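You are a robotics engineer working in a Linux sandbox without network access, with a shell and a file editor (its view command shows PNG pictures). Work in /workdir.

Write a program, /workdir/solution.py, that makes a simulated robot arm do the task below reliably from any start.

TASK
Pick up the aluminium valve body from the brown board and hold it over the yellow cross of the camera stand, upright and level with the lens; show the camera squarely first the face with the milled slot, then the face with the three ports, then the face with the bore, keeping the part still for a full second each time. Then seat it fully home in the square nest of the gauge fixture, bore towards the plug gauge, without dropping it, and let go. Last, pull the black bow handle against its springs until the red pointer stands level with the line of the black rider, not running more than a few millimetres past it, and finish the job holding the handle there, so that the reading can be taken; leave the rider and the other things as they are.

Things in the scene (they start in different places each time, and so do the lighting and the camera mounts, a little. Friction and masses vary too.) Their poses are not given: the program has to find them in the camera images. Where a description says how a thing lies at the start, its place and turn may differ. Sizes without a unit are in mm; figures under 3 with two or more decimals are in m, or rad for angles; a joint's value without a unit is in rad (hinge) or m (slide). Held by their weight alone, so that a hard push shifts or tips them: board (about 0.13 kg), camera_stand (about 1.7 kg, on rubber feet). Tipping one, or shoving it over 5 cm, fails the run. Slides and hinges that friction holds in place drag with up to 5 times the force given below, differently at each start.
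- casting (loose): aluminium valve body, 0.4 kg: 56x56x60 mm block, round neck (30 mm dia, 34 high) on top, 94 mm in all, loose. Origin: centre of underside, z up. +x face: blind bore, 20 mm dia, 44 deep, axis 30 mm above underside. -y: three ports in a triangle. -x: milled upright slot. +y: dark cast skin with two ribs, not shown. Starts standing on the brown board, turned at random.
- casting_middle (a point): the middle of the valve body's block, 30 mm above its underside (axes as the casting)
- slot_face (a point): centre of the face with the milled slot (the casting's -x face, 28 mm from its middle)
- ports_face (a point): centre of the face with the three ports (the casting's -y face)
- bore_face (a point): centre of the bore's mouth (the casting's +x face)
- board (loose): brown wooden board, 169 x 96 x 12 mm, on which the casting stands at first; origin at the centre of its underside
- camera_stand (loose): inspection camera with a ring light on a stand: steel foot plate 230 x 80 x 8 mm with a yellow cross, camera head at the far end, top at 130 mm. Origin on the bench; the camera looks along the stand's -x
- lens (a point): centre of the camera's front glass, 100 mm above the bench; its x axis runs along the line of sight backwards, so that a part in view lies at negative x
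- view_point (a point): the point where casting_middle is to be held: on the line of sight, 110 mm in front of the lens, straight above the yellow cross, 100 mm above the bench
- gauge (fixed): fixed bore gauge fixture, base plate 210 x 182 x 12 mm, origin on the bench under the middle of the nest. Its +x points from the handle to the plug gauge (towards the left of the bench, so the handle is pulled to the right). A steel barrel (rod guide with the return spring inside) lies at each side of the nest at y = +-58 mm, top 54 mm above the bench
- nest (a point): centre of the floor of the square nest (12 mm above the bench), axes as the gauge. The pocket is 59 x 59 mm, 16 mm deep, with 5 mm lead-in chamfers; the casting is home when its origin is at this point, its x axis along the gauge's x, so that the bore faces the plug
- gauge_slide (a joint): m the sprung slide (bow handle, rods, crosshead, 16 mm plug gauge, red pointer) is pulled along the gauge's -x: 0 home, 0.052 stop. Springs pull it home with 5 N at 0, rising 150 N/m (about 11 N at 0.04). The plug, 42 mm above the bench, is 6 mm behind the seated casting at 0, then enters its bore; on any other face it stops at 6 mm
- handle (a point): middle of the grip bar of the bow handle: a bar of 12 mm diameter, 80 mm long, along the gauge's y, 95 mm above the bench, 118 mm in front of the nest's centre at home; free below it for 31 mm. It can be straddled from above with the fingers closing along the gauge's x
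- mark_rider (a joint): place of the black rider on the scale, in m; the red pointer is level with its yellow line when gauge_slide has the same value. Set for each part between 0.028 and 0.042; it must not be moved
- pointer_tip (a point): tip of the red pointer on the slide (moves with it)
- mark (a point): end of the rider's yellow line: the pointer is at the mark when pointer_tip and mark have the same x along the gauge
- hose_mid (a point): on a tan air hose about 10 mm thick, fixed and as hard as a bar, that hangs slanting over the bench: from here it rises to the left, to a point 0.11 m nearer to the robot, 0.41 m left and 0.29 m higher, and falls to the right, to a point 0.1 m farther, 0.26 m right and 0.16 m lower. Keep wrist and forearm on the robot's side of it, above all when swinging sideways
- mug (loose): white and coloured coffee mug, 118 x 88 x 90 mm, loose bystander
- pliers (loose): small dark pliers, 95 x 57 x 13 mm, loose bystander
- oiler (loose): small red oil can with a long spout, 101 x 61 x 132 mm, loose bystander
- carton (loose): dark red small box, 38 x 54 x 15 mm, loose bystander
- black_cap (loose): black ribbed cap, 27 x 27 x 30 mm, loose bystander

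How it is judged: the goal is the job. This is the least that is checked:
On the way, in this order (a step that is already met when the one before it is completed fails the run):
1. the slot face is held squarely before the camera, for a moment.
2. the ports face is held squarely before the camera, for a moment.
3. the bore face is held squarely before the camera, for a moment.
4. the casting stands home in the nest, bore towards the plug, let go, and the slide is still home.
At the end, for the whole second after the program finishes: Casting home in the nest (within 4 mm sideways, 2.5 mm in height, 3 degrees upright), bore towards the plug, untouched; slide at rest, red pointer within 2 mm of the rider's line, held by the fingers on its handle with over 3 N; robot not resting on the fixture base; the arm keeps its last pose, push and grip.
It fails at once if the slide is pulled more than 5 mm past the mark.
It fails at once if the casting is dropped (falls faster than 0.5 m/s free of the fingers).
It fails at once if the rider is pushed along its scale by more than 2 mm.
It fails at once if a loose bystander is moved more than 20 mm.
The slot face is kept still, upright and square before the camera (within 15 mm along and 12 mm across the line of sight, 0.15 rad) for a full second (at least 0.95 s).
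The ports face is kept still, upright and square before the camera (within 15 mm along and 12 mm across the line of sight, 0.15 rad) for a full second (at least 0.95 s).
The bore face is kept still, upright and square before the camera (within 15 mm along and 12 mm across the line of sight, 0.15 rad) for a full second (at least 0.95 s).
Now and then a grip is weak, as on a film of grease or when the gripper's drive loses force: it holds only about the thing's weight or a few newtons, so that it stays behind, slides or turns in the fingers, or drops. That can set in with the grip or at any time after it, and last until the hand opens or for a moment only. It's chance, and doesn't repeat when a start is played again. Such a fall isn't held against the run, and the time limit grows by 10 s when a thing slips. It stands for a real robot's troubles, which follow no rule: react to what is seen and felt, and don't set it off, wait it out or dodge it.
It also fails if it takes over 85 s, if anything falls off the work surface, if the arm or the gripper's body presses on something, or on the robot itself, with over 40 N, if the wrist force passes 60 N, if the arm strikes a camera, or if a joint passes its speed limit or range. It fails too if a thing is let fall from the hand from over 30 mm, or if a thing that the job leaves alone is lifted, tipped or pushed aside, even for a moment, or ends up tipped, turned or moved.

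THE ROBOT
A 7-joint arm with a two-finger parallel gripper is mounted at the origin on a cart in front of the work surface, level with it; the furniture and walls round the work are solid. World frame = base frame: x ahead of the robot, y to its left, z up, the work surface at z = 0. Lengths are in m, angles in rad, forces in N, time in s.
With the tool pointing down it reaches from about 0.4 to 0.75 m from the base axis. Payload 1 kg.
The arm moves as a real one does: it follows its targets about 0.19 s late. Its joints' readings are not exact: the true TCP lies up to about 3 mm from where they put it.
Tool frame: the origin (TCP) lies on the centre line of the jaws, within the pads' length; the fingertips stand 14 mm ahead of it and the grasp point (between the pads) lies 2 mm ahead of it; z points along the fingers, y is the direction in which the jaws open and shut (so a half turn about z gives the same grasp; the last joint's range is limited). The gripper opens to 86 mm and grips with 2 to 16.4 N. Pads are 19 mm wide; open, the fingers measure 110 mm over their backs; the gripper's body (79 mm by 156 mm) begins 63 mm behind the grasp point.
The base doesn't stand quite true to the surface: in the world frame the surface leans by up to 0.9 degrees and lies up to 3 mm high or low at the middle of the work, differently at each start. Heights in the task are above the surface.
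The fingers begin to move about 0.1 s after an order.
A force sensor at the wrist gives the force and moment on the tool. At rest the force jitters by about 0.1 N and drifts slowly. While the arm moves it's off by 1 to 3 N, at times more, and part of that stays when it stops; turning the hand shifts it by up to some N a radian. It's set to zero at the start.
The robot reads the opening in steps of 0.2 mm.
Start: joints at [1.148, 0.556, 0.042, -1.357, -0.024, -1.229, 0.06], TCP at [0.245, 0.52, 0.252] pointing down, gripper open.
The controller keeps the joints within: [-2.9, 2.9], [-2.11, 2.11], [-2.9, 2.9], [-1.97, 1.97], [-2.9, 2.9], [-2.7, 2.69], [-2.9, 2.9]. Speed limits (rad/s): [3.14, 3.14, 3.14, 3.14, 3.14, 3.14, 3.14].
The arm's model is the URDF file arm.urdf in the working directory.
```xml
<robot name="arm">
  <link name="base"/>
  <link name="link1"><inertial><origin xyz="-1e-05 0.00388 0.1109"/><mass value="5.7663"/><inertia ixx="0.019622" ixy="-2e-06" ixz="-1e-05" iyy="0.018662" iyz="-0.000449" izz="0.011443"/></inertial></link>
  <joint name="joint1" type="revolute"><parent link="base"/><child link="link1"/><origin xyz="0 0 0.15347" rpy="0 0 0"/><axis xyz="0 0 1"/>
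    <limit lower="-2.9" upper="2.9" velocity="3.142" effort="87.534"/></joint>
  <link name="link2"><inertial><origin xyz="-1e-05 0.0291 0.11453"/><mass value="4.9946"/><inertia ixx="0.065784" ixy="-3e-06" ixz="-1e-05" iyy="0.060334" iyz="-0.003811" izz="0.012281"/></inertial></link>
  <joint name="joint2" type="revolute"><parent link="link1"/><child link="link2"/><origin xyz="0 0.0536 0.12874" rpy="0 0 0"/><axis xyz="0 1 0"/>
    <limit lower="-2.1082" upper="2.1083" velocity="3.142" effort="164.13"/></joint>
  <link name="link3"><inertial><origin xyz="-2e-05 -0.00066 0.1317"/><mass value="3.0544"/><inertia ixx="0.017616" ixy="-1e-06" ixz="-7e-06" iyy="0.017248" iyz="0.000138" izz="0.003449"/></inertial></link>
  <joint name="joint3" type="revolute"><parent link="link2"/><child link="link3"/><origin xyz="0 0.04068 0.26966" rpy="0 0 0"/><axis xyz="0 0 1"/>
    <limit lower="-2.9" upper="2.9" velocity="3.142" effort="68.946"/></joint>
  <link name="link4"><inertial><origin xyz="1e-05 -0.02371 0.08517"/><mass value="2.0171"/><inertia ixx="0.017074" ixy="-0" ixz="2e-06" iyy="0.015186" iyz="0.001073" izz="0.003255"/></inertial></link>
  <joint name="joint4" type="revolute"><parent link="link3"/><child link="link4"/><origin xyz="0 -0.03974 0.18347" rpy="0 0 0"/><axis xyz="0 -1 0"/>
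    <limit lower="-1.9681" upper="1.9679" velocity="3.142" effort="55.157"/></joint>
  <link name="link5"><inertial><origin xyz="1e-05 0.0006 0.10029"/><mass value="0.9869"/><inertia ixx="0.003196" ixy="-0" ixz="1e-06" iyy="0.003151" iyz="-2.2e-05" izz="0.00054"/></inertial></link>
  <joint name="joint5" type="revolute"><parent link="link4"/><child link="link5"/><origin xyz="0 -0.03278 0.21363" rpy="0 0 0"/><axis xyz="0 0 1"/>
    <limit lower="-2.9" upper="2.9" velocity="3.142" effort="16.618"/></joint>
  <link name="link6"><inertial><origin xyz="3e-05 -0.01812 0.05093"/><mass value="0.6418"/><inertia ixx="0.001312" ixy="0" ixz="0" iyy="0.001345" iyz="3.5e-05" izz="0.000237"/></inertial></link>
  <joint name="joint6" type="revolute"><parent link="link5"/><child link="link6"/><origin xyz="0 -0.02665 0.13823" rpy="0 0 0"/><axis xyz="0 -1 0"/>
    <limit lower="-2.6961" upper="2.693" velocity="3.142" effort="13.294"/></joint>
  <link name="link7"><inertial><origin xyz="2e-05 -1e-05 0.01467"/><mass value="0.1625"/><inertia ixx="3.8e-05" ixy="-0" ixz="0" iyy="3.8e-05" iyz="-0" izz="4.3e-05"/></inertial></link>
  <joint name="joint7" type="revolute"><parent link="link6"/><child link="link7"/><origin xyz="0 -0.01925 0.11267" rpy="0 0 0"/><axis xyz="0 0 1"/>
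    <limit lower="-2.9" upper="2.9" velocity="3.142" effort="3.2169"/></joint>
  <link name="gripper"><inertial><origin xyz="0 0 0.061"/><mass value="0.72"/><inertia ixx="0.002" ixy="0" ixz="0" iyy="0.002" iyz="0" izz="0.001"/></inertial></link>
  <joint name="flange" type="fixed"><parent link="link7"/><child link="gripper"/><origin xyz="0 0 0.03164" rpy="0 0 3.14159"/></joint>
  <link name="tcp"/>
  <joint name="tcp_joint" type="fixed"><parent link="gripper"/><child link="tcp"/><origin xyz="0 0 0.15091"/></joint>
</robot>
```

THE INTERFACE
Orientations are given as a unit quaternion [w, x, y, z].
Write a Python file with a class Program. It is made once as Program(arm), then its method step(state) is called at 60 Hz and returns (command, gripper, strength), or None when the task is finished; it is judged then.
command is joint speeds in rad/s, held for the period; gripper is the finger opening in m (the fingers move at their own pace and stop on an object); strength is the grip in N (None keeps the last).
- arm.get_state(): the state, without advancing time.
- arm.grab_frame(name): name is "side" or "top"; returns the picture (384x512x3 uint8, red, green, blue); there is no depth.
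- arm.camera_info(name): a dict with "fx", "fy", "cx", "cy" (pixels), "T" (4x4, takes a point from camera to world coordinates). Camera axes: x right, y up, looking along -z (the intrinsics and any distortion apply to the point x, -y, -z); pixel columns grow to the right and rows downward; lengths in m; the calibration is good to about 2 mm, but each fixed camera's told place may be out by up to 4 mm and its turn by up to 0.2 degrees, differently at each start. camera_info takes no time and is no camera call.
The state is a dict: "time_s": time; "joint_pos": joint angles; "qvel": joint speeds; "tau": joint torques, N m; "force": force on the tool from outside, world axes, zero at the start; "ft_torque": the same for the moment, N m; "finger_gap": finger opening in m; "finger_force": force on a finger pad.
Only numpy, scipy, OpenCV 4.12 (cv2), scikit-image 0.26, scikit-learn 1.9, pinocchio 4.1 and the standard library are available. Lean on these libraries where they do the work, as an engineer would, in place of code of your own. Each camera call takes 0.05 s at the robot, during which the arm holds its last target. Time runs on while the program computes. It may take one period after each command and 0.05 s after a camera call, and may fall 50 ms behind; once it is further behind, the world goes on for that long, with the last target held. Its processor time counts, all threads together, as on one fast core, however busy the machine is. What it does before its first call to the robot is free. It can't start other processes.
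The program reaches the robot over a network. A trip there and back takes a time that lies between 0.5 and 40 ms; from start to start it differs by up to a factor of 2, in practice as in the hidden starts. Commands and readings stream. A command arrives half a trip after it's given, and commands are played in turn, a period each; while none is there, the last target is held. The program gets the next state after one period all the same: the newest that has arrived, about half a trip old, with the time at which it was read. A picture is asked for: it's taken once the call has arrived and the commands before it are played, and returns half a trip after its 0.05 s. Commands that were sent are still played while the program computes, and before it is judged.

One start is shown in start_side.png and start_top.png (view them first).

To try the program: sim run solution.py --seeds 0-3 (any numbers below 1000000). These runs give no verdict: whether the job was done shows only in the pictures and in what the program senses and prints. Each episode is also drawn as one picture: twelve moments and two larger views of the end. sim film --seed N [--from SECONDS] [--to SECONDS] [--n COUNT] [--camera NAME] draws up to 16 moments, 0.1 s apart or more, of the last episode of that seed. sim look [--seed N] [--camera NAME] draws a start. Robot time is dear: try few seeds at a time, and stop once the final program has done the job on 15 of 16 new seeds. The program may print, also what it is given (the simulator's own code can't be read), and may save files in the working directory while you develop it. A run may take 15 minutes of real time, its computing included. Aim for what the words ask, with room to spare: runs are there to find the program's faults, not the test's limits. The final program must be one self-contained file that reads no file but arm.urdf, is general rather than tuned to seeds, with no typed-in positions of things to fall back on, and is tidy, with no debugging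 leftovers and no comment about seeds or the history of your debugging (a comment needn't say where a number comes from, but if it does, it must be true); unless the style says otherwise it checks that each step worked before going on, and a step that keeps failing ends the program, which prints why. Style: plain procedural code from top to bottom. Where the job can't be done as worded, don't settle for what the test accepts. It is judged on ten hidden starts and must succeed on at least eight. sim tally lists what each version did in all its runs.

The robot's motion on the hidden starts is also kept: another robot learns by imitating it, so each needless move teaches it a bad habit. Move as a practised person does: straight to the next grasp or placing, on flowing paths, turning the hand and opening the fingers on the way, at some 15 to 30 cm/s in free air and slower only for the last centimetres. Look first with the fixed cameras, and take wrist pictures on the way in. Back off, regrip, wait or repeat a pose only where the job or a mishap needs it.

```bash
cd /workdir && ls -la && cat arm.urdf | head -50 && sim --help; nproc; python3 --version
```

View /workdir/start_side.png

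View /workdir/start_top.png

```text
total 532
drwxr-xr-x  3 agent agent   4096 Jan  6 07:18 .
drwxr-xr-x 23 root  root    4096 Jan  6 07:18 ..
-rw-r--r--  1 agent agent   3485 Jan  1  1970 arm.urdf
drwxr-xr-x  2 agent agent   4096 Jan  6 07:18 pics
-rw-r--r--  1 agent agent 225113 Jan  1  1970 start_side.png
-rw-r--r--  1 agent agent 302843 Jan  1  1970 start_top.png
<robot name="arm">
  <link name="base"/>
  <link name="link1"><inertial><origin xyz="-1e-05 0.00388 0.1109"/><mass value="5.7663"/><inertia ixx="0.019622" ixy="-2e-06" ixz="-1e-05" iyy="0.018662" iyz="-0.000449" izz="0.011443"/></inertial></link>
  <joint name="joint1" type="revolute"><parent link="base"/><child link="link1"/><origin xyz="0 0 0.15347" rpy="0 0 0"/><axis xyz="0 0 1"/>
    <limit lower="-2.9" upper="2.9" velocity="3.142" effort="87.534"/></joint>
  <link name="link2"><inertial><origin xyz="-1e-05 0.0291 0.11453"/><mass value="4.9946"/><inertia ixx="0.065784" ixy="-3e-06" ixz="-1e-05" iyy="0.060334" iyz="-0.003811" izz="0.012281"/></inertial></link>
  <joint name="joint2" type="revolute"><parent link="link1"/><child link="link2"/><origin xyz="0 0.0536 0.12874" rpy="0 0 0"/><axis xyz="0 1 0"/>
    <limit lower="-2.1082" upper="2.1083" velocity="3.142" effort="164.13"/></joint>
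  <link name="link3"><inertial><origin xyz="-2e-05 -0.00066 0.1317"/><mass value="3.0544"/><inertia ixx="0.017616" ixy="-1e-06" ixz="-7e-06" iyy="0.017248" iyz="0.000138" izz="0.003449"/></inertial></link>
  <joint name="joint3" type="revolute"><parent link="link2"/><child link="link3"/><origin xyz="0 0.04068 0.26966" rpy="0 0 0"/><axis xyz="0 0 1"/>
    <limit lower="-2.9" upper="2.9" velocity="3.142" effort="68.946"/></joint>
  <link name="link4"><inertial><origin xyz="1e-05 -0.02371 0.08517"/><mass value="2.0171"/><inertia ixx="0.017074" ixy="-0" ixz="2e-06" iyy="0.015186" iyz="0.001073" izz="0.003255"/></inertial></link>
  <joint name="joint4" type="revolute"><parent link="link3"/><child link="link4"/><origin xyz="0 -0.03974 0.18347" rpy="0 0 0"/><axis xyz="0 -1 0"/>
    <limit lower="-1.9681" upper="1.9679" velocity="3.142" effort="55.157"/></joint>
  <link name="link5"><inertial><origin xyz="1e-05 0.0006 0.10029"/><mass value="0.9869"/><inertia ixx="0.003196" ixy="-0" ixz="1e-06" iyy="0.003151" iyz="-2.2e-05" izz="0.00054"/></inertial></link>
  <joint name="joint5" type="revolute"><parent link="link4"/><child link="link5"/><origin xyz="0 -0.03278 0.21363" rpy="0 0 0"/><axis xyz="0 0 1"/>
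    <limit lower="-2.9" upper="2.9" velocity="3.142" effort="16.618"/></joint>
  <link name="link6"><inertial><origin xyz="3e-05 -0.01812 0.05093"/><mass value="0.6418"/><inertia ixx="0.001312" ixy="0" ixz="0" iyy="0.001345" iyz="3.5e-05" izz="0.000237"/></inertial></link>
  <joint name="joint6" type="revolute"><parent link="link5"/><child link="link6"/><origin xyz="0 -0.02665 0.13823" rpy="0 0 0"/><axis xyz="0 -1 0"/>
    <limit lower="-2.6961" upper="2.693" velocity="3.142" effort="13.294"/></joint>
  <link name="link7"><inertial><origin xyz="2e-05 -1e-05 0.01467"/><mass value="0.1625"/><inertia ixx="3.8e-05" ixy="-0" ixz="0" iyy="3.8e-05" iyz="-0" izz="4.3e-05"/></inertial></link>
  <joint name="joint7" type="revolute"><parent link="link6"/><child link="link7"/><origin xyz="0 -0.01925 0.11267" rpy="0 0 0"/><axis xyz="0 0 1"/>
    <limit lower="-2.9" upper="2.9" velocity="3.142" effort="3.2169"/></joint>
  <link name="gripper"><inertial><origin xyz="0 0 0.061"/><mass value="0.72"/><inertia ixx="0.002" ixy="0" ixz="0" iyy="0.002" iyz="0" izz="0.001"/></inertial></link>
  <joint name="flange" type="fixed"><parent link="link7"/><child link="gripper"/><origin xyz="0 0 0.03164" rpy="0 0 3.14159"/></joint>
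  <link name="tcp"/>
  <joint name="tcp_joint" type="fixed"><parent link="gripper"/><child link="tcp"/><origin xyz="0 0 0.15091"/></joint>
</robot>usage: sim [-h] {run,look,film,tally} ...

positional arguments:
  {run,look,film,tally}

options:
  -h, --help            show this help message and exit
4
Python 3.13.15
```

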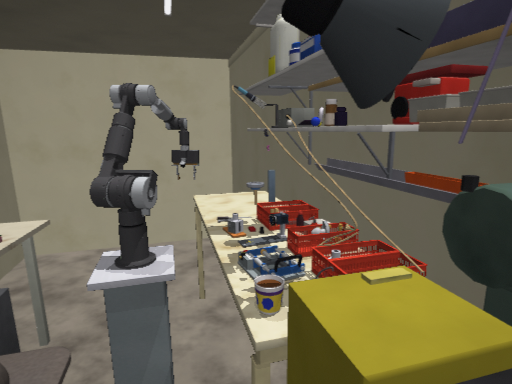

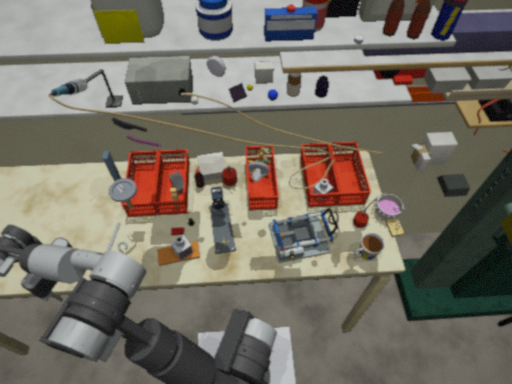

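```bash
cd /workdir && ls -la pics; sim run --help; sim look --help; sim film --help; sim tally --help; sim tally
python3 -c "
import cv2
a=cv2.imread('start_top.png');print(a.shape)
b=cv2.imread('start_side.png')
cv2.imwrite('/tmp/t.png',cv2.resize(a[140:290,140:420],None,fx=5,fy=5,interpolation=cv2.INTER_CUBIC))
cv2.imwrite('/tmp/s.png',cv2.resize(b[180:330,190:390],None,fx=6,fy=6,interpolation=cv2.INTER_CUBIC))
"; pip list 2>/dev/null
```

View /tmp/t.png

View /tmp/s.png

```text
total 8
drwxr-xr-x 2 agent agent 4096 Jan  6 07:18 .
drwxr-xr-x 3 agent agent 4096 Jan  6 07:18 ..
usage: sim run [-h] [--seeds SEEDS] [--film] program

positional arguments:
  program

options:
  -h, --help     show this help message and exit
  --seeds SEEDS
  --film
usage: sim look [-h] [--seed SEED] [--camera CAMERA]

options:
  -h, --help       show this help message and exit
  --seed SEED
  --camera CAMERA
usage: sim film [-h] [--seed SEED] [--from START] [--to STOP] [--n N]
                [--camera CAMERA]

options:
  -h, --help       show this help message and exit
  --seed SEED
  --from START
  --to STOP
  --n N
  --camera CAMERA
usage: sim tally [-h] [program]

positional arguments:
  program

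options:
  -h, --help  show this help message and exit
no runs yet
(384, 512, 3)
```

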